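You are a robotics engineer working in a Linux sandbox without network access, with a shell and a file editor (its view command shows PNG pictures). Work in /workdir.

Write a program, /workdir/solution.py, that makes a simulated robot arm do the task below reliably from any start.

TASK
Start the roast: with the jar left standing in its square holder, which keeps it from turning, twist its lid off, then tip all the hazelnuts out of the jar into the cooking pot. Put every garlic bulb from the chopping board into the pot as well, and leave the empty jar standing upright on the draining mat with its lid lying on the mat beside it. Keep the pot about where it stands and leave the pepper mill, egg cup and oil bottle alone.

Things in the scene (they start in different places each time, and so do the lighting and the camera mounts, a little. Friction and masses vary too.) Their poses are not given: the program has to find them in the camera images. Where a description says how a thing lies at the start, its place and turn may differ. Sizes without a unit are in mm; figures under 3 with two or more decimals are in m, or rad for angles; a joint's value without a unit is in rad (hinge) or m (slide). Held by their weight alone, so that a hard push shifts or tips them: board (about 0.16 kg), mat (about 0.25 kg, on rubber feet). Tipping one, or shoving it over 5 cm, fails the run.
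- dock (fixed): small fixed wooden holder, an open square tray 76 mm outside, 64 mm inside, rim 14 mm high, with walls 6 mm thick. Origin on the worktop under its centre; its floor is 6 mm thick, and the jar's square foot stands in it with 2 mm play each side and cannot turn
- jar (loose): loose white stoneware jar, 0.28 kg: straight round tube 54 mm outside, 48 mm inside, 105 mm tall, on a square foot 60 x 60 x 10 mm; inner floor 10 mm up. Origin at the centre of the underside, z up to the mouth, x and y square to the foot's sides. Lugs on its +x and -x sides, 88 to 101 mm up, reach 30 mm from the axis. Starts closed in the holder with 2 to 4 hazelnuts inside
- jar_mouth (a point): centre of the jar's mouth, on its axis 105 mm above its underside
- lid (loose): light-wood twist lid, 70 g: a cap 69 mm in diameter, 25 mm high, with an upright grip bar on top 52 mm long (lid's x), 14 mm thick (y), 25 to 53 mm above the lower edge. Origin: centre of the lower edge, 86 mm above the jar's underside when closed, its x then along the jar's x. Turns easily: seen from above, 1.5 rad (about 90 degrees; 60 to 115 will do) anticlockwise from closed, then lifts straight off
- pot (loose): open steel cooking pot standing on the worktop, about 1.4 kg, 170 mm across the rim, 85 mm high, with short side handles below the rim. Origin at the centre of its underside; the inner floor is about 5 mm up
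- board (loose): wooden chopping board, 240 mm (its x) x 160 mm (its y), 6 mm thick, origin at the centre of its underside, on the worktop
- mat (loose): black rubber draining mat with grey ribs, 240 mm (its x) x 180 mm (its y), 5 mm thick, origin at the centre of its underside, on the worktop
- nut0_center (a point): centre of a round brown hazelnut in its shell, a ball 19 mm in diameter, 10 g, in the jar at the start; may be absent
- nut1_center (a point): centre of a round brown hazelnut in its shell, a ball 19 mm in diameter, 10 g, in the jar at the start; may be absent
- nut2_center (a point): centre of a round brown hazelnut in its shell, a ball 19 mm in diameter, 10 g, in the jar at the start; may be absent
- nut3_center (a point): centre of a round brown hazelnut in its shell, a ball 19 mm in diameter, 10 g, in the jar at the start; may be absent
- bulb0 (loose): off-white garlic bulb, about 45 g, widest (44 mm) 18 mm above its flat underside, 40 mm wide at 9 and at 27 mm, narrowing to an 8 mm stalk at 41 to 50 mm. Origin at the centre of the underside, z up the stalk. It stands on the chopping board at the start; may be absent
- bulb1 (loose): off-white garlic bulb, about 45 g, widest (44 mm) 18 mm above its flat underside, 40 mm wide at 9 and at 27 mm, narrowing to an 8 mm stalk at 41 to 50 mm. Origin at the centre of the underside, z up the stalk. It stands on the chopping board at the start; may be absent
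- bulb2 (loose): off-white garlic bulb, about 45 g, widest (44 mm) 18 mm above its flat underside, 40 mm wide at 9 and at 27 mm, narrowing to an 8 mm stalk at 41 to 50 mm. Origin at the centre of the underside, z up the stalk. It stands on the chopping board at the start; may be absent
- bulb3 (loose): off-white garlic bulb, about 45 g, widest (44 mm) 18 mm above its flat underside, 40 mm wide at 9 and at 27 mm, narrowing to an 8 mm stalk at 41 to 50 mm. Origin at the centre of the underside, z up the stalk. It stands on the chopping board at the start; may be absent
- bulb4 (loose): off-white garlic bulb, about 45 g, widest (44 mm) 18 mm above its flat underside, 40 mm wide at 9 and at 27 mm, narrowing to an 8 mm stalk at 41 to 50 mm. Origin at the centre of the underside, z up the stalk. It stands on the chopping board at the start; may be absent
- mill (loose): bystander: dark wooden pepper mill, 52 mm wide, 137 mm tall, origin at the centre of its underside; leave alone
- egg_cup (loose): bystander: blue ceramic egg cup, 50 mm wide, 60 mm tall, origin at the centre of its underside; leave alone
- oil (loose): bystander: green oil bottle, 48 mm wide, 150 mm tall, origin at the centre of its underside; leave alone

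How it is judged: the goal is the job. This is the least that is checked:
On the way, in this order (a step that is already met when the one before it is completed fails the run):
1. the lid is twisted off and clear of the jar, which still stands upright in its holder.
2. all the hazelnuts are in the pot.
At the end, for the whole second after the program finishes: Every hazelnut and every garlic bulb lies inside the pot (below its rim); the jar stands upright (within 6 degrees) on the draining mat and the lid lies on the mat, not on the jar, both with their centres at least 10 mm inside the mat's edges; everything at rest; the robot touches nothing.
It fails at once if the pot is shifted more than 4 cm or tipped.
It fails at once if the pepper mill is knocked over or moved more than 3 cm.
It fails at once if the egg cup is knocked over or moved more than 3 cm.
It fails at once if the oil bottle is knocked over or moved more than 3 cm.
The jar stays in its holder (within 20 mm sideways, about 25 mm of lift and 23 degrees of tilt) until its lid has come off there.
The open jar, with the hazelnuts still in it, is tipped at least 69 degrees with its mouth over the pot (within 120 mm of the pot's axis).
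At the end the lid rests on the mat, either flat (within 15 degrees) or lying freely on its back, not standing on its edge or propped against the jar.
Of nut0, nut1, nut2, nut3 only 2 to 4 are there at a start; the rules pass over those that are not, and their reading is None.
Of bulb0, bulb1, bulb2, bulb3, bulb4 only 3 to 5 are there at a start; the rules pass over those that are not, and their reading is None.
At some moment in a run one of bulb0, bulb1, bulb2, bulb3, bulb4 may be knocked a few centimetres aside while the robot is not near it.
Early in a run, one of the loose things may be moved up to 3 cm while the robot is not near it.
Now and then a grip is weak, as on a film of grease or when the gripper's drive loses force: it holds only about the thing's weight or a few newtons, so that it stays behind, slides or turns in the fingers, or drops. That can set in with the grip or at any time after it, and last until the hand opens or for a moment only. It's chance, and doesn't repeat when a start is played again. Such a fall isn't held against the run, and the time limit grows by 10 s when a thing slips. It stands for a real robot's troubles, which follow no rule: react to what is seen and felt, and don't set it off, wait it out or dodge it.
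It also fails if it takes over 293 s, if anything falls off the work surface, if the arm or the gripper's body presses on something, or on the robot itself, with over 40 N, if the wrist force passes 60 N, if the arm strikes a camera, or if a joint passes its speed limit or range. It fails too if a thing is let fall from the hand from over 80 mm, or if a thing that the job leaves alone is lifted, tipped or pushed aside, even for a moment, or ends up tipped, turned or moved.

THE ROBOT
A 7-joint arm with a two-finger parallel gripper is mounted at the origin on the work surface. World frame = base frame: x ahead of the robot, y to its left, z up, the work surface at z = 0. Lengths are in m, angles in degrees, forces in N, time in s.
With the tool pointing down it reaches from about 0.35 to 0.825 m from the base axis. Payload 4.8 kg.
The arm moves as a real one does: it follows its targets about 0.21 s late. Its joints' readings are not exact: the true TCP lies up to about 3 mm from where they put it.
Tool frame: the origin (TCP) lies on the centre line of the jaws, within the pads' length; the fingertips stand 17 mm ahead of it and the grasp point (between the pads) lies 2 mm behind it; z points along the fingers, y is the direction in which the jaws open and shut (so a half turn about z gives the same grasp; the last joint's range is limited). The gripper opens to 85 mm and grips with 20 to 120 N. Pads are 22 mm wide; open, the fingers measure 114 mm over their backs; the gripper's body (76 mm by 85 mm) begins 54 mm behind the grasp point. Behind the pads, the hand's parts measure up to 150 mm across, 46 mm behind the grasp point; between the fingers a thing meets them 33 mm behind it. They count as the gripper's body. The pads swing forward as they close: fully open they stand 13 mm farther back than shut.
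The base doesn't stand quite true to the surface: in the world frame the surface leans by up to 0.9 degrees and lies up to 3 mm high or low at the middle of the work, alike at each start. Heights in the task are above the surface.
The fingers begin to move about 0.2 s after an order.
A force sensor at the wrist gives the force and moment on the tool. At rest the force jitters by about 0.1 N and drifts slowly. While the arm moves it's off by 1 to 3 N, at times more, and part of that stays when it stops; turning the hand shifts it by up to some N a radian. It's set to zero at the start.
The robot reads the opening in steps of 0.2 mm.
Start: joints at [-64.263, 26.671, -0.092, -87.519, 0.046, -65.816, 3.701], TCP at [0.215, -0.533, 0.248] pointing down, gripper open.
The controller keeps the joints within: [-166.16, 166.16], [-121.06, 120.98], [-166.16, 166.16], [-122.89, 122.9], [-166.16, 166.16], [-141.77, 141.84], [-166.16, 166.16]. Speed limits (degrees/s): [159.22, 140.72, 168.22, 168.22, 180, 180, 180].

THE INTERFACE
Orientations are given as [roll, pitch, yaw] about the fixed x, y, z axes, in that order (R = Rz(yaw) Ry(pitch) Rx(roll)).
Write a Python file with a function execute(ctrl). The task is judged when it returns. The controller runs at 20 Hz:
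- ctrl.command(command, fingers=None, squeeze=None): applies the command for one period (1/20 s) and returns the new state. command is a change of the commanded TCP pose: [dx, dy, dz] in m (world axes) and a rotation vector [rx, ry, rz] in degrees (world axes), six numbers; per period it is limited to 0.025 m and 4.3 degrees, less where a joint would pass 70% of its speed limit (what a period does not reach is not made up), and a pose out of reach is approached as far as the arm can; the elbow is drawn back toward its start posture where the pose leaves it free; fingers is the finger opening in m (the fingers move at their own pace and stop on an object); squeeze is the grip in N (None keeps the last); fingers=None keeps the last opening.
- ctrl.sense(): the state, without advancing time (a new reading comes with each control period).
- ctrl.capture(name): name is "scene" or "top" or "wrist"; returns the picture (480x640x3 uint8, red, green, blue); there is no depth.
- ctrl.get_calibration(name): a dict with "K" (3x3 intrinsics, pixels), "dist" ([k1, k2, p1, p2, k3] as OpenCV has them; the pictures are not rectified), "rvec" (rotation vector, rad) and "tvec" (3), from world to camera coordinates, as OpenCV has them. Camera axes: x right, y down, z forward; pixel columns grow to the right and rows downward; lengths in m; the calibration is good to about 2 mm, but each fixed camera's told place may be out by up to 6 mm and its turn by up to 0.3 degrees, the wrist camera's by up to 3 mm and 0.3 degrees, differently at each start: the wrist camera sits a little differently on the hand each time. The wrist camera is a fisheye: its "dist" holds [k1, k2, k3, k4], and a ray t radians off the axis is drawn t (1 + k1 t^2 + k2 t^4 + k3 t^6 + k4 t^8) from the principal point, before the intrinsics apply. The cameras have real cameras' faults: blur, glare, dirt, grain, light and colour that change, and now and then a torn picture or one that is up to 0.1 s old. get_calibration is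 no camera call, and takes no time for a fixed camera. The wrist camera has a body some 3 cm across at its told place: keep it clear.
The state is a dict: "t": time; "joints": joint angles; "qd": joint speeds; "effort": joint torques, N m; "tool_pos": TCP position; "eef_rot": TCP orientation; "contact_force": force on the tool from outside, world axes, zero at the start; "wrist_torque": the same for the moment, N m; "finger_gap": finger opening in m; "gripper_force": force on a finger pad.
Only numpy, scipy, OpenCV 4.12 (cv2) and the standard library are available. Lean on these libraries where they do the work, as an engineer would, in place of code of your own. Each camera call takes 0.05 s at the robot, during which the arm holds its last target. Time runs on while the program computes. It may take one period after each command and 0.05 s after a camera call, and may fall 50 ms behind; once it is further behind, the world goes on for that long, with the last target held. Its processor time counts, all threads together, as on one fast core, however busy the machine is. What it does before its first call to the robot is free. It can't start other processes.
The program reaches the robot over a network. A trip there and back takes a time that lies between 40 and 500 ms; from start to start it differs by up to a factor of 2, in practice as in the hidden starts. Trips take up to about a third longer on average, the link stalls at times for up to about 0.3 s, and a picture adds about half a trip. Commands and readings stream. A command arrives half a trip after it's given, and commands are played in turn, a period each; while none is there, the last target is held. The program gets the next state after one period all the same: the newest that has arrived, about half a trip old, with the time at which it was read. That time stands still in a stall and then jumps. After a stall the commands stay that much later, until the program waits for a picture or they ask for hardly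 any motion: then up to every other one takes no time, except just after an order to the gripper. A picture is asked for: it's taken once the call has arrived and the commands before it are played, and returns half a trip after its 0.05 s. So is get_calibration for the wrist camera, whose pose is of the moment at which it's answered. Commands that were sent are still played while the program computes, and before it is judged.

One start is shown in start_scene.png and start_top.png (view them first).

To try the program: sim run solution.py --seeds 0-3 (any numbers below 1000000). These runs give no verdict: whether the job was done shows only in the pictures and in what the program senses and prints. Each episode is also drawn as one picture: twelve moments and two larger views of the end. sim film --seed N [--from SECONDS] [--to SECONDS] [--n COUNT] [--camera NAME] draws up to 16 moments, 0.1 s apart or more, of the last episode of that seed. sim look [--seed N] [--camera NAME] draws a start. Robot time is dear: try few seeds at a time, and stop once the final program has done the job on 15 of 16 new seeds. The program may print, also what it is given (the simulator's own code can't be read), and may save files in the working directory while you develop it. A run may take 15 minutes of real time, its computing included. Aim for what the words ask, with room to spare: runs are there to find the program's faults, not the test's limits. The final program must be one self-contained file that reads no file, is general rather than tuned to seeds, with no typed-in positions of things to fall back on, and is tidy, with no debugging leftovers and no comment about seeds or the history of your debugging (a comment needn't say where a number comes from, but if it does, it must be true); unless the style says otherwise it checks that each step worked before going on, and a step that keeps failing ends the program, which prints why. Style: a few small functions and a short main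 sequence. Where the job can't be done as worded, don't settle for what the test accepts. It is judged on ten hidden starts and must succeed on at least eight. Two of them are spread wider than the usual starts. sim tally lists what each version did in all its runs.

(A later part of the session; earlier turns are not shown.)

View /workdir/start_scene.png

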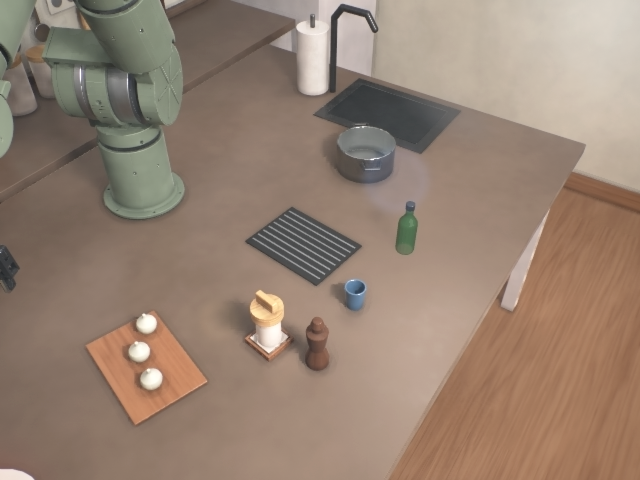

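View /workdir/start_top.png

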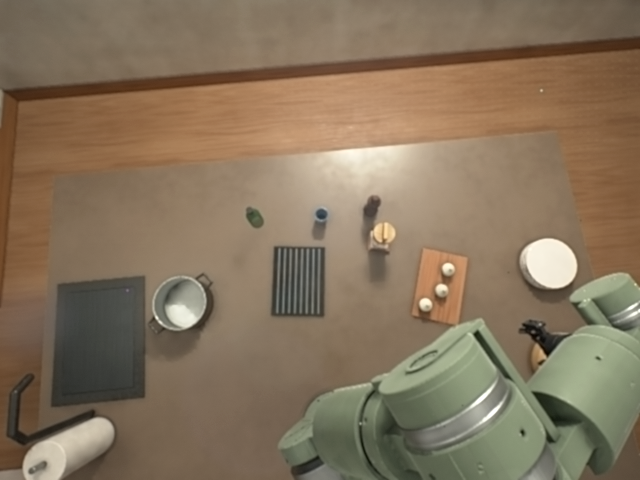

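```bash
cd /workdir; cat > off.py <<'E'
import pickle,numpy as np,cv2,time
from solution import *
np.set_printoptions(precision=3,suppress=True,linewidth=200)
class PC:
    def __init__(s,p): s.p=p
    def capture(s,n): return s.p[1]
    def get_calibration(s,n): return s.p[2]
def V(p): return View(PC(p),p[0])
def tool(p): return p[3]['tool_pos'],Rotation.from_euler('xyz',p[3]['eef_rot'],degrees=True).as_matrix()
E
cat > t1.py <<'E'
from off import *
log,pics=pickle.load(open('d/r1799220986535.pkl','rb'))
ims=[]
SH=[(lathe((27,105)),ANY),(lathe((27,105)),WHITE),(lathe((24,105)),DARK),(lathe((24,10)),DARK)]
for i in (9,10,11,12,13,14):
    v=V(pics[i]); p,R=tool(pics[i]); t=time.time(); res=[]
    for tilt in range(-60,85,4):
        rot=R@attitude(np.r_[0,0,0,0,tilt,0]).T
        for slide in np.arange(.055,.1,.002):
            sh=np.array([[x,y,0] for x in np.arange(-.008,.0081,.001) for y in np.arange(-.004,.0041,.001)])@rot.T
            s=agreement([v],SH,p-slide*rot[:,2],rot,sh,.001); j=s.argmax(); res.append((s[j],tilt,slide,*(sh[j]@rot)))
    res=np.array(res); b=res[res[:,0].argmax()]; print(i,b,res[abs(res[:,1]-b[1])>15][:,0].max(),time.time()-t)
    rot=R@attitude(np.r_[0,0,0,0,b[1],0]).T; im=pics[i][1][...,::-1].copy()
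    for P,_ in SH:
        for u in v.outline(P@rot.T+p+rot@[b[3],b[4],-b[2]])[0]: cv2.circle(im,tuple(int(x) for x in u),1,(0,0,255),-1)
    ims.append(im[180:,200:560])
cv2.imwrite('m.png',np.vstack([np.hstack(ims[:3]),np.hstack(ims[3:])]))
NUT=[(lathe((5,1.5),(9.5,9.5),(5,17.5)),(-.3,.8,.3))]
for i,c,sp in((7,[.457,-.226,.006],.015),(15,[.431,-.428,.012],.015),(16,[.555,.015,.003],.07),(22,[.555,.015,.003],.07)):
    v=V(pics[i]); sh=grid(sp+.003,.001); s=agreement([v],NUT,np.array(c),np.eye(3),sh,.002); out=[]
    for j in np.argsort(-s):
        if all(apart(sh[j],o[:2])>.015 for o in out): out.append([*sh[j][:2],s[j]])
        if len(out)>3: break
    print(i,np.array(out).tolist().__repr__() if 0 else np.array(out).ravel())
for i in (17,18,19,20,21): print(i,[round(float(m.score),2) for m in peaks([V(pics[i])],BULB,np.array([.48,.31,.004]),.15,.2,.035)])
print([round(float(m.score),2) for m in peaks([V(pics[22])],BULB,np.array([.555,.015,.003]),.06,.1,.035)])
E
OMP_NUM_THREADS=1 python3 t1.py
```

View /workdir/m.png

```text
9 [ 0.476 48.     0.063  0.004 -0.001 -0.   ] 0.24501721560955048 2.5618607997894287
10 [ 0.479 48.     0.063  0.004 -0.001  0.   ] 0.24813249707221985 2.659208297729492
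11 [ 0.421 48.     0.063  0.004 -0.001  0.   ] 0.2553308606147766 2.68367075920105
12 [ 0.203 48.     0.075  0.008 -0.003  0.   ] 0.1945858746767044 2.7040419578552246
13 [ 0.438 48.     0.063  0.004 -0.001  0.   ] 0.24492588639259338 2.5296614170074463
14 [ 0.481 48.     0.063  0.004 -0.001 -0.   ] 0.24397718906402588 2.7476437091827393
7 [ 0.003  0.014  0.452 -0.006 -0.014  0.277  0.01  -0.007  0.234 -0.017  0.007  0.206]
15 [ 0.006 -0.012  0.273 -0.015  0.007  0.243 -0.009 -0.012  0.212 -0.003  0.016  0.185]
16 [-0.027 -0.045  0.636  0.042 -0.037  0.569  0.069  0.066  0.255 -0.071  0.008  0.188]
22 [ 0.014 -0.031  0.597  0.042 -0.038  0.484 -0.027  0.001  0.32   0.014  0.014  0.31 ]
17 [0.74, 0.69, 0.6, 0.5]
18 [0.7, 0.6, 0.52]
19 [0.63, 0.51]
20 [0.56]
21 []
[0.24, 0.19]
```

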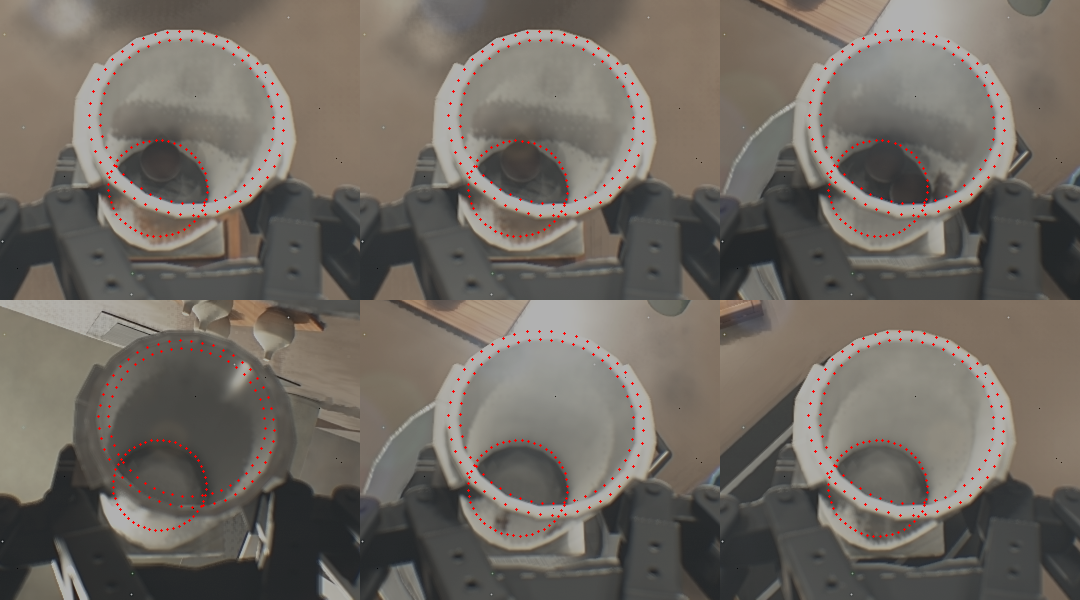

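```bash
cd /workdir; cat > edit1.py <<'E'
s=open('solution.py').read()
head=s[:s.index('# ---------------------------------------------------------------- the kitchen')]
def rep(a,b):
    global head
    assert a in head,a
    head=head.replace(a,b)
rep('''OPEN_JAR = [(lathe((27, 105)), ANY), (lathe((27, 16), (27, 105)), WHITE)]
''','''OPEN_JAR = [(lathe((27, 105)), ANY), (lathe((27, 105)), WHITE), (lathe((24, 105)), DARK), (lathe((24, 10)), DARK)]
NUT = [(lathe((5, 1.5), (9.5, 9.5), (5, 17.5)), (-.3, .8, .3))]
''')
rep('''    places, scores, step = [], [], 0.003
''','''    places, scores, step = [], [], 0.002
''')
rep('''            if apart(self.actual()[0], self.pose) < 0.005 and''','''            if np.linalg.norm(self.actual()[0] - self.pose[:3]) < 0.004 and''')
rep('''    def trim(self):
        """Settle in free space and take out what is left of the tracking error."""
        self.settle()
''','''    def trim(self):
        """Settle in free space and take out what is left of the tracking error."""
        self.settle()
''')
a=head.index('    def fingers(self'); b=head.index('    def lower(self')
head=head[:a]+'''    def fingers(self, gap, squeeze=None):
        """Order an opening and wait until the fingers have reached it or stopped on something."""
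        start, since, last = self.gap, self.state["t"], self.gap
        self.step(self.pose, fingers=gap, squeeze=squeeze)
        for _ in range(60):
            if abs(self.gap - last) > 0.0004:
                since, last = self.state["t"], self.gap
            if abs(self.gap - gap) < 0.002 or (abs(last - start) > 0.002 and self.state["t"] - since > 0.2):
                break
            self.wait(0.05)

    def holds(self, width, play=0.006):
        return abs(self.gap - width) < play

'''+head[b:]
tail='''# ---------------------------------------------------------------- the kitchen

POSTS = {  # (height, radius) of upright cylinders that cover each thing, with a margin round the bystanders
    "pot": [(.085, .088), (.074, .12)], "jar": [(.139, .036)], "open jar": [(.105, .031), (.01, .043)],
    "dock": [(.014, .05)], "lid": [(.053, .028), (.025, .036)], "bulb": [(.05, .008), (.034, .022)],
    "egg cup": [(.065, .032)], "oil": [(.155, .031)], "mill": [(.142, .033)],
}
SLABS = {"mat": (.12, .09, .005), "board": (.12, .08, .006)}  # half length, half width, thickness
MAY_MOVE = ["mat", "pot", "egg cup", "oil", "mill"]


class Kitchen:
    """The arm, the cameras and what is known of the things on the worktop."""

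    def __init__(self, ctrl):
        self.ctrl, self.arm = ctrl, Arm(ctrl)
        self.home = self.arm.pose
        self.things, self.bulbs = {}, []
        self.camera_correction = np.zeros(3)

    def at(self, name):
        return self.things[name].at

    def lies_on(self, name, at, margin=0.0):
        slab = self.things[name]
        return np.all(np.abs((at - slab.at) @ turn(slab.yaw))[:2] < np.array(SLABS[name][:2]) - margin)

    def in_pot(self, at):
        return apart(at, self.at("pot")) < 0.085

    def floor(self, at):
        """The point below a place on which a thing would rest."""
        heights = [size[2] for name, size in SLABS.items() if self.lies_on(name, at)]
        return surface(*at[:2]) + max(heights, default=0.005 * self.in_pot(at)) * UP

    def posts(self, *ignored):
        items = [(name, m.at) for name, m in self.things.items()] + [("bulb", at) for at in self.bulbs]
        return np.array([[*at[:2], at[2] + height, radius] for name, at in items if name not in ignored
                         for height, radius in POSTS.get(name, ())])

    def travel(self, goal, load=(), until=None):
        """Go to a pose by the lowest route on which the hand and its load clear everything."""
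        start, posts = self.arm.pose, self.posts()
        balls = np.vstack([hand_balls(self.arm.gap), *load])
        for level in np.arange(min(start[2], goal[2]), 0.32, 0.015):
            first, last = (raised(pose, max(0, level - pose[2])) for pose in (start, goal))
            leave, arrive = first.copy(), last.copy()
            leave[4] = arrive[4] = min(start[4], goal[4], key=abs)  # slanting while turning strains the elbow
            if clearance([first, last, *between(leave, arrive, np.linspace(0, 1, 25))], balls, posts) > 0.022:
                break
        return self.arm.move(*[(pose, Arm.FAST) for pose in (first, leave, arrive, last, goal)], until=until)

    def fixed_views(self):
        return [View(self.ctrl, "top"), View(self.ctrl, "scene")]

    def overview(self):
        """The fixed cameras' views with the arm out of their way."""
        self.travel(self.home)
        self.arm.settle()
        return self.fixed_views()

    def wrist_view(self):
        self.arm.settle()
        return View(self.ctrl, "wrist", self.camera_correction)

    def look(self, at, back=0.05):
        """The wrist camera's view of a place from above; it is straight above at back = 0.084."""
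        heading = bearing(at)
        reach = np.clip(np.hypot(*at[:2]) - back, 0.37, 0.74)
        self.travel(np.r_[turn(heading) @ [reach, 0, 0.21], heading, 0, 0])
        return [self.wrist_view()]

    def update(self, views, names, span=0.036, gain=0.06):
        """Move things to where the views show them, if they fit there better by `gain`."""
        for name in names:
            old = self.things[name]
            yaws = old.yaw + np.arange(-12, 13, 4) if name in SLABS else (0.0,)
            new = locate(views, SHAPES[name], surface(*old.at[:2]), span, yaws)
            stay = locate(views, SHAPES[name], old.at, 0, [old.yaw])
            print("  update", name, np.round(new.at - old.at, 3), round(float(new.score), 2), round(float(stay.score), 2))
            if new.score > max(0.2, stay.score + gain):
                self.things[name] = new


def survey(k):
    """Find every thing with the fixed cameras."""
    views = k.fixed_views()
    for name, shape in SHAPES.items():
        matches = scan(views, shape, np.arange(-90, 90, 7.5), 0.2, 0.009) if name in SLABS else scan(views, shape)
        rough = next(m for m in matches if all(apart(m.at, other.at) > 0.05 for other in k.things.values()))
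        yaws = rough.yaw + np.arange(-8, 9, 4) if name in SLABS else (0.0,)
        k.things[name] = locate(views, shape, surface(*rough.at[:2]), 0.012, yaws)
        print("  found", name, k.things[name].at, round(k.things[name].yaw), round(float(k.things[name].score), 2))
        if k.things[name].score < 0.25:
            raise Failure(f"the {name} is not to be seen")
    k.things["dock"] = k.things["jar"]
    k.bulbs = find_bulbs(k, views, k.at("board"), 0.15)


def find_bulbs(k, views, at, span):
    """The bulbs that lie within `span` of a place, outside the pot."""
    found = peaks(views, BULB, k.floor(at), span, 0.2, 0.035)
    jar = k.things.get("jar") or k.things["open jar"]
    found = [m for m in found if apart(m.at, k.at("pot")) > 0.1 and apart(m.at, jar.at) > 0.05]
    print("  bulbs", [(np.round(m.at[:2], 3).tolist(), round(float(m.score), 2)) for m in found])
    return [locate(views, BULB, k.floor(m.at), 0.004).at for m in found if m.score > 0.4]


# ---------------------------------------------------------------- the lid

BAR_GRIP, BAR_WIDTH, CAP_WIDTH = 0.048, 0.014, 0.069  # BAR_GRIP: the TCP above the lid's lower edge
LID_LOAD = np.array([[0, 0, 0.016, 0.046]])
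Lie = namedtuple("Lie", "shape yaws grip width")


def lid_lie(angle):
    """The lid rolled by `angle` about its bar: flat it is taken by the bar, on its back by the cap."""
    rotation = Rotation.from_euler("x", angle, degrees=True)
    cap, bar = (rotation.apply(part - 0.0125 * UP) for part in (CAP, BAR[0][0]))
    lift = -min(cap[:, 2].min(), bar[:, 2].min())
    shape = [(cap + lift * UP, YELLOW), (cap + lift * UP, ANY)]
    if angle == 0:
        return Lie(shape, (0.0,), BAR_GRIP, BAR_WIDTH)
    return Lie(shape, (0.0,) if angle == 180 else np.arange(0, 360, 15.0), lift, CAP_WIDTH)


FLAT, *ON_ITS_BACK = (lid_lie(angle) for angle in (0, 135, 180))


def sight_lid(k, seats):
    """The lid on the jar, seen from two opposite sides, which also shows the wrist camera's offset."""
    jar = k.at("dock")
    for sides in ((-90, 90), (135, -45)):
        views = []
        for side in sides:
            k.travel(np.r_[jar[:2], 0.21, bearing(jar) + side, 0, 0])
            views.append(k.wrist_view())
        pairs = [[locate([view], LID, surface(*jar[:2]) + seat * UP, 0.024) for view in views] for seat in seats]
        first, second = max(pairs, key=lambda pair: pair[0].score + pair[1].score)
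        offset = (second.at - first.at) / 2
        print("  lid fits", first, second, offset)
        if np.linalg.norm(offset) < 0.008 and min(first.score, second.score) > 0.3:
            break
    else:
        return None
    k.camera_correction = k.camera_correction - views[1].R @ offset
    views[0].eye += offset
    views[1].eye -= offset
    lid = first.at + offset
    bar = locate(views, BAR, lid, 0, np.arange(-90, 90, 3.0))
    if len(seats) == 1:
        dock = locate(views, DOCK, surface(*lid[:2]), 0.004, bar.yaw + np.arange(-45, 45, 3.0))
        print("  bar", bar, dock, bearing(lid))
        k.things["jar"] = k.things["dock"] = dock._replace(at=surface(*lid[:2]))
    return bar._replace(at=lid)


def twist_off_lid(k, lid):
    """Turn the lid by its bar to a quarter turn from closed and lift it; False if the grip fails."""
    arm = k.arm
    twist = 88 - wrap(lid.yaw - k.things["dock"].yaw, -45)
    grip = np.r_[lid.at + BAR_GRIP * UP, wrap(lid.yaw, bearing(lid.at) - 90 - twist / 2), 0, 0]
    arm.step(arm.pose, fingers=0.045)
    arm.move((raised(grip, 0.035), Arm.FAST))
    arm.trim()
    arm.lower(grip, Arm.SLOW)
    unloaded = arm.state["contact_force"][2]
    arm.fingers(0, 25)
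    arm.move((arm.pose + [0, 0, 0.001, twist, 0, 0], Arm.SLOW))
    arm.settle()
    turned = arm.pose
    if arm.holds(BAR_WIDTH, 0.003):
        arm.move((raised(turned, 0.006), Arm.CREEP))
        arm.settle()
        print("  lid weight", unloaded - arm.state["contact_force"][2], "twist", twist)
        if unloaded - arm.state["contact_force"][2] < 2.3:  # more than this is the jar coming along
            arm.move((raised(turned, 0.03), (0.04, 25)), (raised(turned, 0.05), Arm.SLOW))
            arm.settle()
            return arm.holds(BAR_WIDTH)
        arm.lower(turned, Arm.CREEP)
    return False


def spot_lid(k, at):
    """The lid, and how it lies, if it is near this place."""
    views = k.look(at)
    k.update(views, ["mat"] * bool(k.lies_on("mat", at)))
    rough = max((m for m in peaks(views, LID, k.floor(at), 0.06, -1, 0.2)), key=lambda m: m.score)
    lid, lie = max(((locate(views, lie.shape, k.floor(rough.at), 0.016, lie.yaws), lie) for lie in (FLAT, *ON_ITS_BACK)),
                   key=lambda found: found[0].score)
    print("  spot lid", lid, lie.grip)
    if lid.score < 0.38:
        return None
    if lie is FLAT:
        return lid._replace(yaw=locate(views, BAR, lid.at, 0, np.arange(-90, 90, 3.0)).yaw), lie
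    return lid._replace(yaw=lid.yaw + 90), lie


def find_loose_lid(k, last_known):
    """Look for the lid where it was let go, then all over the worktop, then in the pot."""
    found = spot_lid(k, last_known)
    if found:
        return found
    for at in [m.at for m in scan(k.overview(), LID)[:2]] + [k.at("pot")]:
        found = spot_lid(k, at)
        if found:
            return found
    raise Failure("the lid is not to be found")


def pick_up_lid(k, lid, lie):
    """Take the lid from where it fell; False if the grip fails."""
    arm, opening = k.arm, min(lie.width + 0.028, 0.085)
    first = wrap(lid.yaw, bearing(lid.at) - 150)
    options = [(0, [np.r_[lid.at + lie.grip * UP, heading, 0, 0]])
               for heading in (first, first + 180) if heading < bearing(lid.at) + 150]
    [grip] = choose(options, hand_balls(opening), k.posts("pot") if k.in_pot(lid.at) else k.posts(), "take the lid")
    arm.step(arm.pose, fingers=opening)
    k.travel(raised(grip, 0.06))
    arm.trim()
    arm.lower(grip, Arm.SLOW)
    arm.fingers(0, 20)
    arm.move((raised(grip, 0.05), Arm.SLOW))
    arm.settle()
    return arm.holds(lie.width)


def lay_lid(k, lie):
    """Lay the lid that is in the hand at one end of the mat, unless it is lost on the way."""
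    arm, opening = k.arm, min(lie.width + 0.028, 0.085)
    k.update(k.fixed_views(), MAY_MOVE)
    mat = k.things["mat"]
    spots = [mat.at + turn(mat.yaw) @ [x, 0, 0.008 + lie.grip] for x in (-0.06, 0.06)]
    options = [(0.03 * np.hypot(*spot[:2]) + 2e-5 * abs(a), [np.r_[spot, bearing(spot) + a, 0, 0]])
               for spot in spots for a in range(-90, 91, 30)]
    [pose] = choose(options, np.vstack([hand_balls(opening), LID_LOAD]), k.posts(), "lay the lid down")
    if not k.travel(raised(pose, 0.028), LID_LOAD, until=lambda: not arm.holds(lie.width)):
        arm.trim()
        arm.lower(pose, Arm.CREEP)


def let_go(arm, opening):
    arm.fingers(opening)
    arm.move((raised(arm.pose, 0.05), Arm.FAST))


def open_jar(k):
    """Twist the lid off and lay it on the mat, taking it up again wherever it slips."""
    arm, last_known = k.arm, k.at("jar")
    for attempt in range(TRIES + 1):
        lid, lie = None, FLAT
        if apart(last_known, k.at("dock")) < 0.03:
            lid = sight_lid(k, (LID_SEAT[2], JAR_HEIGHT) if attempt else LID_SEAT[2:])
        if lid:
            held = twist_off_lid(k, lid)
        else:
            lid, lie = find_loose_lid(k, last_known)
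            if k.lies_on("mat", lid.at, 0.025):
                k.things["lid"], k.things["open jar"] = lid, k.things.pop("jar")
                return
            held = pick_up_lid(k, lid, lie)
        if held:
            lay_lid(k, lie)
        if not (held and arm.holds(lie.width)):
            print("The lid slipped.")
        last_known = arm.actual()[0]
        let_go(arm, min(lie.width + 0.028, 0.085))
    raise Failure("the lid could not be brought to the mat")


# ---------------------------------------------------------------- the jar

JAR_GRIP, JAR_WIDTH, JAR_HEIGHT = 0.063, 0.054, 0.105  # JAR_GRIP: the TCP above its underside, below the lugs
Hold = namedtuple("Hold", "base tilt")  # the jar's origin in the tool frame; the tilt that holds it upright


def slant(heading, tilt, roll=0.0):
    return attitude([0, 0, 0, heading, tilt, roll])


def jar_point(hold, height):
    """A point on the jar's axis, in the tool frame."""
    return hold.base + height * slant(0, hold.tilt)[2]


def jar_load(hold):
    return np.array([[*jar_point(hold, height), 0.042] for height in (0.025, 0.055, 0.085)])


def backed_off(pose):
    return raised(pose, 0.02) - np.r_[0.02 * attitude(pose)[:, 2], 0, 0, 0]


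def find_jar(k, last_known):
    """Find the open jar standing near where it was let go; return the view into it."""
    for _ in range(2):
        views = k.look(last_known, back=0.084)
        jar = locate(views, OPEN_JAR, k.floor(last_known) + 0.006 * (apart(last_known, k.at("dock")) < 0.01) * UP, 0.04)
        print("  jar", jar, jar.at - last_known)
        if jar.score > 0.3:
            k.things["open jar"] = k.things["open jar"]._replace(at=jar.at)
            return views
        last_known = scan(k.overview(), OPEN_JAR)[0].at
    raise Failure("the jar is not to be seen standing upright")


def jar_in_hand(k, hold):
    """How the jar sits in the fingers now: `hold` itself unless it has slid or turned."""
    views = [k.wrist_view()]
    place, rotation = k.arm.actual()

    def fit(tilts, heights):
        found = []
        for tilt, height in product(tilts, heights):
            upright = rotation @ slant(0, tilt).T
            shifts = grid(0.004, 0.002, 0.002) @ upright.T - height * upright[:, 2]
            scores = agreement(views, OPEN_JAR, place + shifts.mean(axis=0), upright, shifts - shifts.mean(axis=0), 0.001)
            found.append((scores.max(), Hold(shifts[scores.argmax()] @ rotation, tilt)))
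        return max(found, key=lambda pair: pair[0])

    height = -hold.base @ slant(0, hold.tilt)[2]
    score, seen = fit(hold.tilt + np.arange(-6, 7, 3), height + np.array([-0.005, 0, 0.005]))
    if score < 0.33:
        wide_score, wide = fit(range(-60, 86, 5), np.arange(0.04, 0.101, 0.006))
        score, seen = (wide_score, wide) if wide_score > max(0.3, score + 0.04) else (score, hold)
    moved = np.linalg.norm(jar_point(seen, JAR_HEIGHT) - jar_point(hold, JAR_HEIGHT))
    print("  in hand", round(float(score), 2), seen, round(moved, 4), k.arm.gap, k.arm.state["gripper_force"])
    return seen if moved > 0.004 else hold


def grasp_jar(k):
    """Take the jar from the side with a slanting hand, which leaves its mouth free; None if it stays behind."""
    arm, jar = k.arm, k.things["open jar"]
    options = []
    for tilt, side in product((50, 42, 35), range(55, 140, 5)):
        heading = bearing(jar.at) + side
        off_lugs = abs(wrap(heading - jar.yaw - 90, -90))  # over the pads, the lugs catch a sliding jar
        grip = np.r_[jar.at + (JAR_GRIP - 0.003) * UP - 0.002 * slant(heading, tilt)[:, 2], heading, tilt, 0]
        options.append((3e-4 * (50 - tilt) + 1.5e-4 * off_lugs, [grip]))
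    [grip] = choose(options, hand_balls(0.085), k.posts("open jar", "dock"), "take the jar")
    print("  jar grip", grip, grip[3] - bearing(grip), wrap(grip[3] - jar.yaw - 90, -90), clearance([grip], hand_balls(0.085), k.posts("open jar", "dock")))
    arm.step(arm.pose, fingers=0.085)
    k.travel(raised(backed_off(grip), 0.09))
    arm.move((backed_off(grip), Arm.FAST))
    arm.trim()
    arm.lower(grip, Arm.SLOW)
    arm.fingers(0, 30)
    hold = jar_in_hand(k, Hold((jar.at - grip[:3]) @ attitude(grip), grip[4]))
    arm.move((raised(arm.pose, 0.006), Arm.CREEP))
    arm.step(arm.pose, fingers=0, squeeze=60)
    if arm.holds(JAR_WIDTH, 0.009) and jar_in_hand(k, hold) is hold:
        arm.move((raised(arm.pose, 0.022), (0.04, 25)))
        return hold
    return None


def pouring_poses(pot, hold, heading, lift):
    """Roll the hand about its fingers, which swings the jar over while its mouth stays above the pot."""
    poses, mouth = [], jar_point(hold, JAR_HEIGHT)
    for roll in (0, 40, 80, 100, 120, 140, 160):
        angles = heading, np.interp(roll, [0, 100], [hold.tilt, 116 - hold.tilt]), roll
        axis = slant(*angles) @ slant(0, hold.tilt)[2]
        hang = max(JAR_HEIGHT * axis[2] + 0.042 * np.hypot(*axis[:2]), 0.032)
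        target = pot + (0.102 + lift + hang) * UP - 0.03 * axis * [1, 1, 0]
        poses.append(np.r_[target - slant(*angles) @ mouth, angles])
    return poses


def pour(k, hold):
    """Tip the jar over the pot; returns how it then sits in the hand, and whether it was tipped fully."""
    arm, pot = k.arm, k.at("pot")
    options = [(0.4 * lift + 1e-4 * abs(side - 90), pouring_poses(pot, hold, bearing(pot) + side, lift))
               for side, lift in product(range(50, 140, 10), (0, 0.012, 0.025, 0.04))]
    poses = choose(options, hand_balls(JAR_WIDTH), k.posts(), "tip the jar")
    print("  pour", poses[-1], poses[-1][3] - bearing(pot), clearance(poses, hand_balls(0.054), k.posts()))
    gap = arm.gap
    slipping = lambda: not arm.holds(gap, 0.003) or arm.state["gripper_force"] < 15
    if k.travel(poses[0], jar_load(hold), until=slipping) or jar_in_hand(k, hold) is not hold:
        return False
    cut_short = arm.move(*[(pose, (0.1, 50 if pose[5] < 90 else 22)) for pose in poses[1:]], until=slipping)
    if not cut_short:
        arm.wait(1.0)
    arm.move(*[(pose, Arm.FAST) for pose in poses[::-1] if pose[5] < arm.pose[5]])
    return not cut_short and jar_in_hand(k, hold) is hold


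def standing_pose(k, hold):
    """The hand's pose that has the jar upright just above a free part of the mat."""
    mat, options = k.things["mat"], []
    for x, y, side in product((-0.06, -0.03, 0, 0.03, 0.06), (-0.03, 0, 0.03), range(60, 135, 15)):
        spot = mat.at + turn(mat.yaw) @ [x, y, 0.008]
        angles = bearing(spot) + side, hold.tilt, 0
        cost = 0.03 * np.hypot(x, 2 * y) + 5e-5 * abs(side - 90)
        options.append((cost, [np.r_[spot - slant(*angles) @ hold.base, angles]]))
    return choose(options, np.vstack([hand_balls(0.085), jar_load(hold)]), k.posts(), "stand the jar on the mat")[0]


def stand_jar(k, hold):
    """Stand the jar on the mat, allowing for any slip; returns how it last sat in the hand."""
    arm = k.arm
    lost = lambda: not arm.holds(JAR_WIDTH, 0.012)
    hold = jar_in_hand(k, hold)
    for _ in range(TRIES):
        pose = standing_pose(k, hold)
        if k.travel(raised(pose, 0.025), jar_load(hold), until=lost):
            return hold
        arm.trim()
        before, hold = hold, jar_in_hand(k, hold)
        if hold is before:
            break
    arm.step(arm.pose, fingers=0, squeeze=20)
    arm.lower(pose, Arm.CREEP)
    return hold


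def count_nuts(views, at, radius):
    found = [m for m in peaks(views, NUT, at, radius + 0.02, 0.2, 0.015) if apart(m.at, at) < radius]
    print("  nuts", [round(float(m.score), 2) for m in found])
    return sum(m.score > 0.38 for m in found)


def empty_jar(k):
    """Tip the hazelnuts into the pot and stand the jar on the mat, gripping it anew after a slip."""
    arm, poured = k.arm, False
    count_nuts(find_jar(k, k.at("open jar")), k.at("open jar") + 0.01 * UP, 0.018)
    k.update(k.fixed_views(), MAY_MOVE)
    for _ in range(TRIES):
        hold = grasp_jar(k)
        jar = k.things.pop("open jar")
        if hold:
            heading = arm.pose[3]
            poured = poured or pour(k, hold)
            hold = stand_jar(k, hold)
            jar = Match(arm.pose[:3] + attitude(arm.pose) @ hold.base, jar.yaw + arm.pose[3] - heading, jar.score)
        if not poured:
            print("The jar slipped.")
        arm.fingers(0.085)
        arm.move((backed_off(arm.pose), Arm.SLOW), (raised(backed_off(arm.pose), 0.09), Arm.FAST))
        k.things["open jar"] = jar._replace(at=k.floor(jar.at))
        views = find_jar(k, jar.at)
        poured = poured and not count_nuts(views, k.at("open jar") + 0.01 * UP, 0.018)
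        if poured and k.lies_on("mat", k.at("open jar"), 0.02):
            views = k.look(k.at("pot"))
            k.update(views, ["pot"], gain=0)
            print("Hazelnuts seen in the pot:", count_nuts(views, k.floor(k.at("pot")), 0.075))
            return
    raise Failure("the jar could not be emptied and stood on the mat")


# ---------------------------------------------------------------- the garlic

BULB_GRIP, BULB_WIDTH, BULB_OPENING = 0.022, 0.042, 0.068  # BULB_GRIP: the TCP above the bulb's underside
BULB_LOAD = np.array([[0, 0, 0.002, 0.024]])


def take_bulb(k):
    """Grip the bulb that stands freest and lift it."""
    arm, bulbs, plans = k.arm, k.bulbs, []
    for bulb in bulbs:
        k.bulbs = [other for other in bulbs if other is not bulb]
        grips = [np.r_[bulb + BULB_GRIP * UP, bearing(bulb) + a, 0, 0] for a in range(-135, 136, 15)]
        rooms = [min(clearance([grip], hand_balls(BULB_OPENING), k.posts()), 0.02) for grip in grips]
        plans += [(room - 3e-5 * abs(grip[3] - arm.pose[3]), room, grip, k.bulbs) for room, grip in zip(rooms, grips)]
    _, room, grip, k.bulbs = max(plans, key=lambda plan: plan[0])
    if room < -0.006:
        raise Failure("there is no room for the hand to take a bulb")
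    k.travel(raised(grip, 0.055))
    arm.trim()
    arm.lower(grip, Arm.SLOW)
    arm.step(arm.pose, fingers=0, squeeze=20)
    arm.move((raised(arm.pose, 0.002), Arm.CREEP))  # the pads swing forward as they close
    arm.fingers(0)
    print("  bulb", round(room, 3), arm.gap, arm.state["contact_force"], arm.state["t"])
    arm.move((raised(grip, 0.05), Arm.FAST))


def drop_bulb(k, count):
    """Let the bulb go low in the pot, at the next of five places; False if it slipped before."""
    arm, pot = k.arm, k.at("pot")
    lost = lambda: not arm.holds(BULB_WIDTH, 0.016)
    outward = bearing(pot) + 72 * count
    spot = pot + turn(outward) @ [0.042, 0, 0.072]
    headings = [h for h in outward + 180 * np.arange(-3, 2) if abs(h - bearing(pot)) < 150]
    options = [(2e-5 * abs(h - arm.pose[3]), [np.r_[spot, h, 0, 0]]) for h in headings]
    [pose] = choose(options, hand_balls(0.056), k.posts("pot"), "reach into the pot")
    if lost() or k.travel(raised(pose, 0.065), BULB_LOAD, until=lost):
        return False
    arm.trim()
    if lost():
        return False
    arm.lower(pose, Arm.SLOW)
    let_go(arm, 0.056)
    return True


def stray_bulbs(k):
    """Places anywhere on the worktop where the fixed cameras seem to show a bulb."""
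    matches = [m for m in scan(k.overview(), BULB, step=0.004) if apart(m.at, k.at("pot")) > 0.1
               and apart(m.at, k.at("open jar")) > 0.05 and 0.33 < np.hypot(*m.at[:2]) < 0.83]
    print("  strays", [(np.round(m.at[:2], 3).tolist(), round(float(m.score), 2)) for m in matches[:4]])
    return [m.at for m in matches[:3] if m.score > 0.33]


def add_garlic(k):
    """Move bulbs to the pot until none is seen on the board or anywhere else."""
    placed, slips, places, searched = 0, 0, [k.at("board")], False
    while places:
        k.arm.step(k.arm.pose, fingers=BULB_OPENING)
        views = k.look(places[0])
        if k.lies_on("board", places[0]):
            k.update(views, ["board"])
        k.bulbs = find_bulbs(k, views, places[0], 0.15 if k.lies_on("board", places[0]) else 0.06)
        if k.bulbs:
            take_bulb(k)
            searched = False
            if drop_bulb(k, placed):
                placed += 1
            else:
                slips += 1
                print("A bulb slipped.")
            if slips > TRIES or placed > 5:
                raise Failure("the garlic could not be brought to the pot")
        else:
            places.pop(0)
        if not places and not searched:
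            places, searched = stray_bulbs(k), True
    print("Bulbs put in the pot:", placed)


def execute(ctrl):
    cv2.setNumThreads(1)
    k = Kitchen(ctrl)
    try:
        survey(k)
        open_jar(k)
        empty_jar(k)
        add_garlic(k)
        print("Done.")
    except Failure as failure:
        print("Stopped:", failure)
'''
open('solution.py','w').write(head+tail)
E
python3 edit1.py; python3 -c "import solution"; time ./go.sh 100-103
```

```text
seed 100: ran (166.64 s, 4.65 s of it while the program computed)
  peaks (forces smoothed over 0.04 s; joint_speed as a share of its limit): {'wrist_N': 38.57, 'joint_speed': 0.56}
  printed:
    REC /workdir/d/r1799221512001.pkl
      found mat [ 0.6145  0.2265 -0.0013] 0 0.58
      found board [ 0.483  -0.3955 -0.0045] 1 0.53
      found pot [ 0.602  -0.0705 -0.0026] 0 0.53
      found jar [ 0.432   0.3785 -0.0016] 0 0.56
      found egg cup [ 0.745   0.0305 -0.0015] 0 0.69
      found oil [ 0.823   0.0875 -0.0009] 0 0.68
      found mill [ 0.7255 -0.185  -0.0025] 0 0.31
      bulbs [([0.559, -0.445], 0.64), ([0.483, -0.445], 0.61), ([0.449, -0.364], 0.59)]
      lid fits Match(at=array([0.428 , 0.3755, 0.0844]), yaw=0.0, score=np.float32(0.50969034)) Match(at=array([0.434 , 0.37  , 0.0844]), yaw=0.0, score=np.float32(0.57786)) [ 0.003  -0.0028  0.    ]
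      bar Match(at=array([0.4325, 0.3722, 0.0844]), yaw=np.float64(-26.333333333333332), score=np.float32(0.45104858)) Match(at=array([ 0.429 ,  0.3747, -0.0016]), yaw=np.float64(-28.0), score=np.float32(0.37178612)) 40.85486239540232
      lid weight 0.5203664492707915 twist 86.33333333333333
    The lid slipped.
      lid fits Match(at=array([0.4305, 0.3732, 0.0844]), yaw=0.0, score=np.float32(0.5035454)) Match(at=array([0.431 , 0.3722, 0.0844]), yaw=0.0, score=np.float32(0.6262268)) [ 0.0003 -0.0005  0.    ]
      lid weight 1.0380556322550756 twist 9.333333333333343
      update mat [ 0.    -0.001 -0.   ] 0.57 0.57
      update pot [-0.001 -0.001  0.   ] 0.51 0.51
      update egg cup [0.    0.003 0.   ] 0.63 0.63
      update oil [-0.001  0.001  0.   ] 0.66 0.66
      update mill [0.015 0.002 0.   ] 0.4 0.35
      update mat [-0.004  0.002 -0.   ] 0.35 0.35
      spot lid Match(at=array([0.5559, 0.2235, 0.0034]), yaw=0.0, score=np.float32(0.79422486)) 0.048
      jar Match(at=array([0.4325, 0.3742, 0.0044]), yaw=0.0, score=np.float32(0.51827973)) [0.0015 0.0015 0.006 ]
      nuts [0.42, 0.39, 0.33, 0.32]
      update mat [ 0.    -0.001 -0.   ] 0.57 0.57
      update pot [ 0.    -0.001  0.   ] 0.51 0.51
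      update egg cup [-0.     0.002  0.   ] 0.62 0.62
      update oil [-0.  0.  0.] 0.66 0.66
      update mill [0.016 0.001 0.   ] 0.42 0.35
      jar grip [ 0.4327  0.3727  0.0656 95.8702 50.      0.    ] 55.125917216044 33.87022317321106 0.0896984019000883
      in hand 0.51 Hold(base=array([-0.0459, -0.    ,  0.0437]), tilt=np.float64(50.0)) 0.0032 0.052638 30.256750672124326
      in hand 0.44 Hold(base=array([-0.0459,  0.    ,  0.0437]), tilt=np.float64(50.0)) 0.0032 0.051708 67.52393409144133
      pour [  0.5899  -0.0045   0.162   83.3205  66.     160.    ] 90.0 0.026072515426504284
      in hand 0.47 Hold(base=array([-0.0459,  0.    ,  0.0437]), tilt=np.float64(50.0)) 0.0032 0.051708 67.68293928878848
      in hand 0.44 Hold(base=array([-0.0406, -0.002 ,  0.0434]), tilt=np.float64(47.0)) 0.0029 0.051708 64.52840339276008
      in hand 0.44 Hold(base=array([-0.0406, -0.002 ,  0.0434]), tilt=np.float64(47.0)) 0.0029 0.051708 64.52536904602312
      in hand 0.49 Hold(base=array([-0.0421, -0.002 ,  0.0447]), tilt=np.float64(47.0)) 0.002 0.051708 64.58099105511792
      jar Match(at=array([0.676 , 0.2285, 0.0039]), yaw=0.0, score=np.float32(0.4371484)) [ 0.0015  0.0015 -0.0027]
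      nuts [0.28, 0.26, 0.25, 0.21]
      update pot [-0.003  0.003  0.   ] 0.39 0.39
      nuts [0.64, 0.63, 0.63, 0.52, 0.25, 0.2]
    Hazelnuts seen in the pot: 4
      update board [ 0.002 -0.005 -0.   ] 0.47 0.45
      bulbs [([0.485, -0.445], 0.74), ([0.453, -0.364], 0.7), ([0.595, -0.431], 0.49), ([0.631, -0.461], 0.24)]
      bulb 0.02 0.042221999999999996 [ 2.288   0.9229 26.2199] 118.8167
      update board [ 0.003 -0.005 -0.   ] 0.46 0.45
      bulbs [([0.485, -0.447], 0.74), ([0.597, -0.433], 0.49), ([0.631, -0.461], 0.24)]
      bulb 0.02 0.042221999999999996 [-2.0067  3.5017 31.5786] 136.2833
      update board [ 0.003 -0.006 -0.   ] 0.47 0.46
      bulbs [([0.487, -0.447], 0.74)]
      bulb 0.02 0.042036 [ 0.3858  0.3571 -0.1886] 153.2417
      update board [ 0.002 -0.007 -0.   ] 0.49 0.48
      bulbs []
      strays [([0.622, 0.328], 0.26), ([0.598, 0.16], 0.24), ([0.446, 0.36], 0.23), ([0.702, -0.052], 0.23)]
    Bulbs put in the pot: 3
    Done.
seed 101: ran (166.68 s, 4.99 s of it while the program computed)
  peaks (forces smoothed over 0.04 s; joint_speed as a share of its limit): {'wrist_N': 43.78, 'joint_speed': 0.53}
  printed:
    REC /workdir/d/r1799221511988.pkl
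      found mat [ 0.5055 -0.4465 -0.0046] 1 0.78
      found board [ 0.4835 -0.211  -0.0037] -2 0.68
      found pot [ 0.4325  0.044  -0.0029] 0 0.66
      found jar [ 0.5245  0.2445 -0.0017] 0 0.69
      found egg cup [ 0.7175 -0.013  -0.0018] 0 0.77
      found oil [ 0.7235  0.185  -0.001 ] 0 0.71
      found mill [ 0.6905 -0.2245 -0.0028] 0 0.57
      bulbs [([0.558, -0.223], 0.78), ([0.422, -0.209], 0.78), ([0.484, -0.247], 0.76), ([0.63, -0.197], 0.21), ([0.511, -0.329], 0.21), ([0.579, -0.331], 0.2)]
      lid fits Match(at=array([0.52  , 0.243 , 0.0843]), yaw=0.0, score=np.float32(0.61871046)) Match(at=array([0.526 , 0.2365, 0.0843]), yaw=0.0, score=np.float32(0.5825391)) [ 0.003  -0.0033  0.    ]
      bar Match(at=array([0.523 , 0.2387, 0.0843]), yaw=np.float64(2.6666666666666665), score=np.float32(0.4488103)) Match(at=array([ 0.522 ,  0.2382, -0.0017]), yaw=np.float64(6.333333333333333), score=np.float32(0.37209034)) 24.627336913123806
      lid weight 0.7199201141653505 twist 91.66666666666666
      update mat [0. 0. 0.] 0.77 0.77
      update pot [-0.001 -0.001 -0.   ] 0.67 0.67
      update egg cup [ 0.     0.001 -0.   ] 0.76 0.76
      update oil [ 0.    -0.001 -0.   ] 0.71 0.71
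      update mill [-0.003  0.001  0.   ] 0.6 0.6
      update mat [0.    0.003 0.   ] 0.43 0.41
      spot lid Match(at=array([ 0.4455, -0.4534,  0.0001]), yaw=0.0, score=np.float32(0.8098103)) 0.048
      jar Match(at=array([0.5255, 0.2412, 0.0043]), yaw=0.0, score=np.float32(0.51817435)) [0.0025 0.0015 0.006 ]
      nuts [0.42, 0.41, 0.25, 0.23]
      update mat [-0.001  0.001  0.   ] 0.75 0.75
      update pot [-0.001 -0.001 -0.   ] 0.66 0.66
      update egg cup [ 0.  0. -0.] 0.76 0.76
      update oil [ 0.  0. -0.] 0.7 0.7
      update mill [-0.003  0.001  0.   ] 0.59 0.59
      jar grip [ 0.5256  0.2397  0.0656 94.6592 50.      0.    ] 70.14278527293528 -1.674112923626197 0.025412080638795482
      in hand 0.44 Hold(base=array([-0.0416, -0.002 ,  0.0349]), tilt=np.float64(50.0)) 0.0074 0.05208 34.91160700315959
      in hand 0.46 Hold(base=array([-0.0441, -0.002 ,  0.0396]), tilt=np.float64(50.0)) 0.0054 0.051708 69.43524522939697
    The jar slipped.
      jar Match(at=array([0.526 , 0.2427, 0.0043]), yaw=0.0, score=np.float32(0.51868653)) [0.0005 0.0015 0.    ]
      jar grip [ 0.5261  0.2412  0.0656 94.7734 50.      0.    ] 70.14251850034525 -1.5599196853373911 0.026043802686050187
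      in hand 0.38 Hold(base=array([-0.0421, -0.002 ,  0.0405]), tilt=np.float64(50.0)) 0.0044 0.052266 27.015446049626917
      in hand 0.4 Hold(base=array([-0.0421, -0.002 ,  0.0405]), tilt=np.float64(50.0)) 0.0 0.051522 66.86108046447977
      pour [  0.4031   0.1068   0.1644  95.8089  66.     160.    ] 90.0 0.02624914282560169
      in hand 0.38 Hold(base=array([-0.0436,  0.    ,  0.0418]), tilt=np.float64(50.0)) 0.0028 0.051522 65.52346695053757
      in hand 0.35 Hold(base=array([-0.0421, -0.    ,  0.0405]), tilt=np.float64(50.0)) 0.002 0.051522 64.69331708882237
      in hand 0.37 Hold(base=array([-0.0421,  0.    ,  0.0405]), tilt=np.float64(50.0)) 0.002 0.051522 64.69324760197196
      in hand 0.39 Hold(base=array([-0.0405, -0.002 ,  0.0392]), tilt=np.float64(50.0)) 0.002 0.051522 64.61848321720026
      jar Match(at=array([ 0.5685, -0.4481,  0.0007]), yaw=0.0, score=np.float32(0.4646082)) [ 0.003  -0.003  -0.0027]
      nuts [0.3, 0.28, 0.27, 0.22]
      update pot [-0.002  0.006 -0.   ] 0.4 0.41
      nuts [0.76, 0.61, 0.27, 0.23, 0.23, 0.23]
    Hazelnuts seen in the pot: 2
      update board [0.002 0.003 0.   ] 0.45 0.45
      bulbs [([0.56, -0.223], 0.71), ([0.382, -0.227], 0.66), ([0.484, -0.245], 0.64), ([0.448, -0.323], 0.22), ([0.621, -0.221], 0.21)]
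      bulb 0.02 0.042221999999999996 [ 1.0612  1.6875 34.1937] 115.025
      update board [0.003 0.004 0.   ] 0.45 0.45
      bulbs [([0.562, -0.223], 0.72), ([0.382, -0.227], 0.66), ([0.448, -0.323], 0.22), ([0.621, -0.217], 0.2)]
      bulb 0.02 0.042221999999999996 [-2.5389  0.2996 17.7865] 131.6083
      update board [0.003 0.002 0.   ] 0.47 0.46
      bulbs [([0.562, -0.223], 0.72), ([0.45, -0.323], 0.22), ([0.621, -0.223], 0.21)]
      bulb 0.02 0.042221999999999996 [ 1.923   0.7403 33.2221] 148.9083
      update board [0.003 0.003 0.   ] 0.48 0.47
      bulbs [([0.446, -0.323], 0.22), ([0.624, -0.219], 0.21)]
      strays [([0.434, -0.468], 0.48), ([0.638, -0.204], 0.3), ([0.718, -0.016], 0.25), ([0.302, -0.48], 0.24)]
      bulbs [([0.438, -0.464], 0.31)]
    Bulbs put in the pot: 3
    Done.
seed 102: ran (148.89 s, 6.19 s of it while the program computed)
  peaks (forces smoothed over 0.04 s; joint_speed as a share of its limit): {'wrist_N': 39.75, 'joint_speed': 0.51}
  printed:
    REC /workdir/d/r1799221511959.pkl
      found mat [ 0.4335  0.3255 -0.0018] 10 0.59
      found board [ 0.439  -0.3765 -0.0046] -12 0.6
      found pot [ 0.4755  0.032  -0.0028] 0 0.59
      found jar [ 0.5515 -0.142  -0.0031] 0 0.64
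      found egg cup [ 0.6815  0.0185 -0.0019] 0 0.74
      found oil [ 0.711   0.2075 -0.001 ] 0 0.67
      found mill [ 0.6925 -0.1855 -0.0026] 0 0.58
      bulbs [([0.373, -0.392], 0.69), ([0.375, -0.318], 0.68), ([0.465, -0.368], 0.68), ([0.303, -0.436], 0.32), ([0.299, -0.4], 0.3)]
      lid fits Match(at=array([ 0.557 , -0.146 ,  0.0829]), yaw=0.0, score=np.float32(0.6957029)) Match(at=array([ 0.5565, -0.1475,  0.0829]), yaw=0.0, score=np.float32(0.49953398)) [-0.0002 -0.0008  0.    ]
      bar Match(at=array([ 0.5557, -0.1483,  0.0829]), yaw=np.float64(-10.333333333333334), score=np.float32(0.3805969)) Match(at=array([ 0.5562, -0.1478, -0.0031]), yaw=np.float64(-11.666666666666668), score=np.float32(0.36334473)) -14.766355533978547
      lid weight 1.313771564255965 twist 86.66666666666666
      update mat [-0.007 -0.001 -0.   ] 0.47 0.46
      update pot [-0.001  0.002 -0.   ] 0.46 0.46
      update egg cup [-0.004  0.005  0.   ] 0.69 0.69
      update oil [ 0.    -0.001 -0.   ] 0.66 0.66
      update mill [ 0.002 -0.006  0.   ] 0.35 0.35
      update mat [ 0.002 -0.008 -0.   ] 0.31 0.24
      spot lid Match(at=array([0.3761, 0.312 , 0.0029]), yaw=0.0, score=np.float32(0.7825402)) 0.048
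      jar Match(at=array([ 0.5587, -0.1478,  0.0029]), yaw=0.0, score=np.float32(0.53878605)) [ 0.002 -0.001  0.006]
      nuts [0.3]
      update mat [ 0.005  0.01  -0.   ] 0.54 0.53
      update pot [-0.001  0.001 -0.   ] 0.48 0.48
      update egg cup [-0.004  0.012  0.   ] 0.36 0.34
      update oil [ 0.     0.001 -0.   ] 0.67 0.67
      update mill [ 0.    -0.003  0.   ] 0.45 0.45
      jar grip [ 0.5585 -0.1493  0.0642 80.1883 50.      0.    ] 95.15127100450889 1.8549847056706028 0.033724757662692326
      in hand 0.38 Hold(base=array([-0.0449,  0.    ,  0.0389]), tilt=np.float64(53.0)) 0.0052 0.05208 34.25599899608642
      in hand 0.37 Hold(base=array([-0.0449, -0.    ,  0.0389]), tilt=np.float64(53.0)) 0.0 0.051522 62.89828571956605
      pour [  0.4497   0.095    0.1648  93.8501  63.     160.    ] 90.0 0.03148978243278483
      in hand 0.3 Hold(base=array([-0.0449,  0.    ,  0.0389]), tilt=np.float64(53.0)) 0.0 0.051522 62.896665525622666
      in hand 0.29 Hold(base=array([-0.0449,  0.    ,  0.0389]), tilt=np.float64(53.0)) 0.0 0.051522 62.90128603577614
      in hand 0.29 Hold(base=array([-0.0449,  0.    ,  0.0389]), tilt=np.float64(53.0)) 0.0 0.051522 62.90192613378167
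      in hand 0.33 Hold(base=array([-0.0449,  0.    ,  0.0389]), tilt=np.float64(53.0)) 0.0 0.051522 62.91826763190329
      jar Match(at=array([0.4949, 0.3288, 0.0035]), yaw=0.0, score=np.float32(0.46121192)) [ 0.      0.0025 -0.0027]
      nuts [0.25, 0.24]
      update pot [-0.001 -0.001 -0.   ] 0.34 0.34
      nuts [0.43, 0.36, 0.22]
    Hazelnuts seen in the pot: 1
      update board [ 0.007 -0.007  0.   ] 0.55 0.5
      bulbs [([0.375, -0.392], 0.57), ([0.467, -0.368], 0.53), ([0.427, -0.246], 0.48)]
      bulb 0.02 0.042221999999999996 [-3.0457  6.1625 38.4768] 98.7
      update board [ 0.008 -0.007  0.   ] 0.55 0.52
      bulbs [([0.375, -0.392], 0.64), ([0.427, -0.246], 0.52)]
      bulb 0.02 0.041106 [-0.0529 -1.6831 24.695 ] 116.45
      update board [ 0.008 -0.007  0.   ] 0.56 0.52
      bulbs [([0.375, -0.392], 0.64)]
      bulb 0.02 0.042221999999999996 [-4.5348 -3.2002 19.9792] 132.6
      update board [ 0.008 -0.007  0.   ] 0.55 0.51
      bulbs []
      strays [([0.358, 0.248], 0.33), ([0.306, -0.448], 0.29), ([0.302, -0.452], 0.27), ([0.434, 0.456], 0.26)]
    Bulbs put in the pot: 3
    Done.
seed 103: ran (166.36 s, 5.32 s of it while the program computed)
  peaks (forces smoothed over 0.04 s; joint_speed as a share of its limit): {'wrist_N': 27.2, 'joint_speed': 0.58}
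  printed:
    REC /workdir/d/r1799221512096.pkl
      found mat [ 0.5935  0.358  -0.0009] -7 0.59
      found board [ 0.5745  0.155  -0.0018] -6 0.55
      found pot [ 0.4655 -0.083  -0.0033] 0 0.55
      found jar [ 0.5875 -0.2985 -0.0036] 0 0.66
      found egg cup [ 0.76   -0.019  -0.0016] 0 0.69
      found oil [ 0.7525  0.245  -0.0006] 0 0.68
      found mill [ 0.6975 -0.2285 -0.0028] 0 0.45
      bulbs [([0.584, 0.157], 0.74), ([0.641, 0.107], 0.71), ([0.52, 0.189], 0.67), ([0.481, 0.121], 0.66), ([0.722, 0.305], 0.23)]
      lid fits Match(at=array([ 0.5885, -0.291 ,  0.0824]), yaw=0.0, score=np.float32(0.6080038)) Match(at=array([ 0.589 , -0.299 ,  0.0824]), yaw=0.0, score=np.float32(0.6521218)) [ 0.0002 -0.004   0.    ]
      bar Match(at=array([ 0.5883, -0.295 ,  0.0824]), yaw=np.float64(22.0), score=np.float32(0.44136354)) Match(at=array([ 0.5887, -0.2955, -0.0036]), yaw=np.float64(20.333333333333332), score=np.float32(0.39319116)) -26.613689348342987
      lid weight 0.7123473162150367 twist 86.33333333333333
      update mat [0. 0. 0.] 0.58 0.58
      update pot [-0.002 -0.004  0.   ] 0.37 0.37
      update egg cup [0.    0.001 0.   ] 0.68 0.68
      update oil [ 0.    -0.001  0.   ] 0.68 0.68
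      update mill [ 0.007 -0.012 -0.   ] 0.48 0.47
      update mat [-0.004 -0.032  0.   ] 0.28 0.26
      spot lid Match(at=array([0.5323, 0.3673, 0.0038]), yaw=0.0, score=np.float32(0.6842503)) 0.048
      jar Match(at=array([ 0.5902, -0.2955,  0.0024]), yaw=0.0, score=np.float32(0.3880258)) [ 0.0015 -0.0005  0.006 ]
      nuts [0.48, 0.4, 0.32]
      update mat [-0.001  0.     0.   ] 0.57 0.57
      update pot [-0.001  0.002  0.   ] 0.49 0.49
      update egg cup [0.    0.001 0.   ] 0.68 0.68
      update oil [-0.     0.001  0.   ] 0.68 0.68
      update mill [ 0.017 -0.034 -0.   ] 0.36 0.23
      jar grip [  0.5906  -0.297    0.0637 103.4058  50.       0.    ] 130.10172114428514 -6.927498217007823 0.03171036996280656
      in hand 0.41 Hold(base=array([-0.0428,  0.    ,  0.0412]), tilt=np.float64(50.0)) 0.0032 0.05301 32.327691335231066
      in hand 0.39 Hold(base=array([-0.0428, -0.    ,  0.0412]), tilt=np.float64(50.0)) 0.0032 0.05208 65.90087642893195
      pour [  0.4574  -0.0164   0.1613  79.8902  66.     160.    ] 90.0 0.02607251542650427
      in hand 0.38 Hold(base=array([-0.0428, -0.    ,  0.0412]), tilt=np.float64(50.0)) 0.0032 0.05208 65.8587995544076
      in hand 0.31 Hold(base=array([-0.046 , -0.    ,  0.0406]), tilt=np.float64(50.0)) 0.0 0.05208 63.627484599128366
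      in hand 0.31 Hold(base=array([-0.046 , -0.    ,  0.0406]), tilt=np.float64(50.0)) 0.0 0.05208 63.62711705267429
      in hand 0.41 Hold(base=array([-0.0459, -0.    ,  0.0437]), tilt=np.float64(50.0)) 0.0032 0.05208 63.67093797773123
      jar Match(at=array([0.6576, 0.3511, 0.0043]), yaw=0.0, score=np.float32(0.35472894)) [ 0.0045  0.     -0.0027]
      nuts []
      update pot [-0.002  0.013  0.   ] 0.34 0.32
      nuts [0.61, 0.53, 0.53, 0.28, 0.25, 0.24, 0.24, 0.21, 0.21, 0.21, 0.21, 0.2]
    Hazelnuts seen in the pot: 3
      update board [-0.001  0.007  0.   ] 0.49 0.47
      bulbs [([0.6, 0.117], 0.73), ([0.522, 0.191], 0.72), ([0.484, 0.119], 0.71), ([0.643, 0.107], 0.64), ([0.71, 0.157], 0.21)]
      bulb 0.02 0.043151999999999996 [-0.7621  0.8805 -0.8537] 100.9833
      update board [-0.002  0.005  0.   ] 0.51 0.5
      bulbs [([0.598, 0.115], 0.72), ([0.483, 0.119], 0.72), ([0.643, 0.105], 0.66), ([0.708, 0.159], 0.22)]
      bulb 0.02 0.042036 [-0.7598  1.0638 -1.0478] 118.5917
      update board [-0.002  0.006  0.   ] 0.53 0.52
      bulbs [([0.598, 0.115], 0.74), ([0.643, 0.105], 0.63), ([0.708, 0.163], 0.22)]
      bulb 0.02 0.042221999999999996 [ 1.8772  1.6915 14.941 ] 135.575
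      update board [-0.002  0.005  0.   ] 0.5 0.49
      bulbs [([0.641, 0.105], 0.73), ([0.708, 0.155], 0.21)]
      bulb 0.02 0.042221999999999996 [-2.3932  1.5013 13.13  ] 150.975
      update board [-0.002  0.006  0.   ] 0.49 0.48
      bulbs [([0.708, 0.159], 0.21)]
      strays [([0.694, 0.404], 0.31), ([0.726, 0.324], 0.29), ([0.526, 0.396], 0.29), ([0.622, 0.456], 0.27)]
    Bulbs put in the pot: 4
    Done.
seed 100 drawn, picture: /workdir/pics/film_24_100.png
seed 101 drawn, picture: /workdir/pics/film_24_101.png
seed 102 drawn, picture: /workdir/pics/film_24_102.png
seed 103 drawn, picture: /workdir/pics/film_24_103.png
4 run

real	6m39.226s
user	0m0.050s
sys	0m0.016s
```

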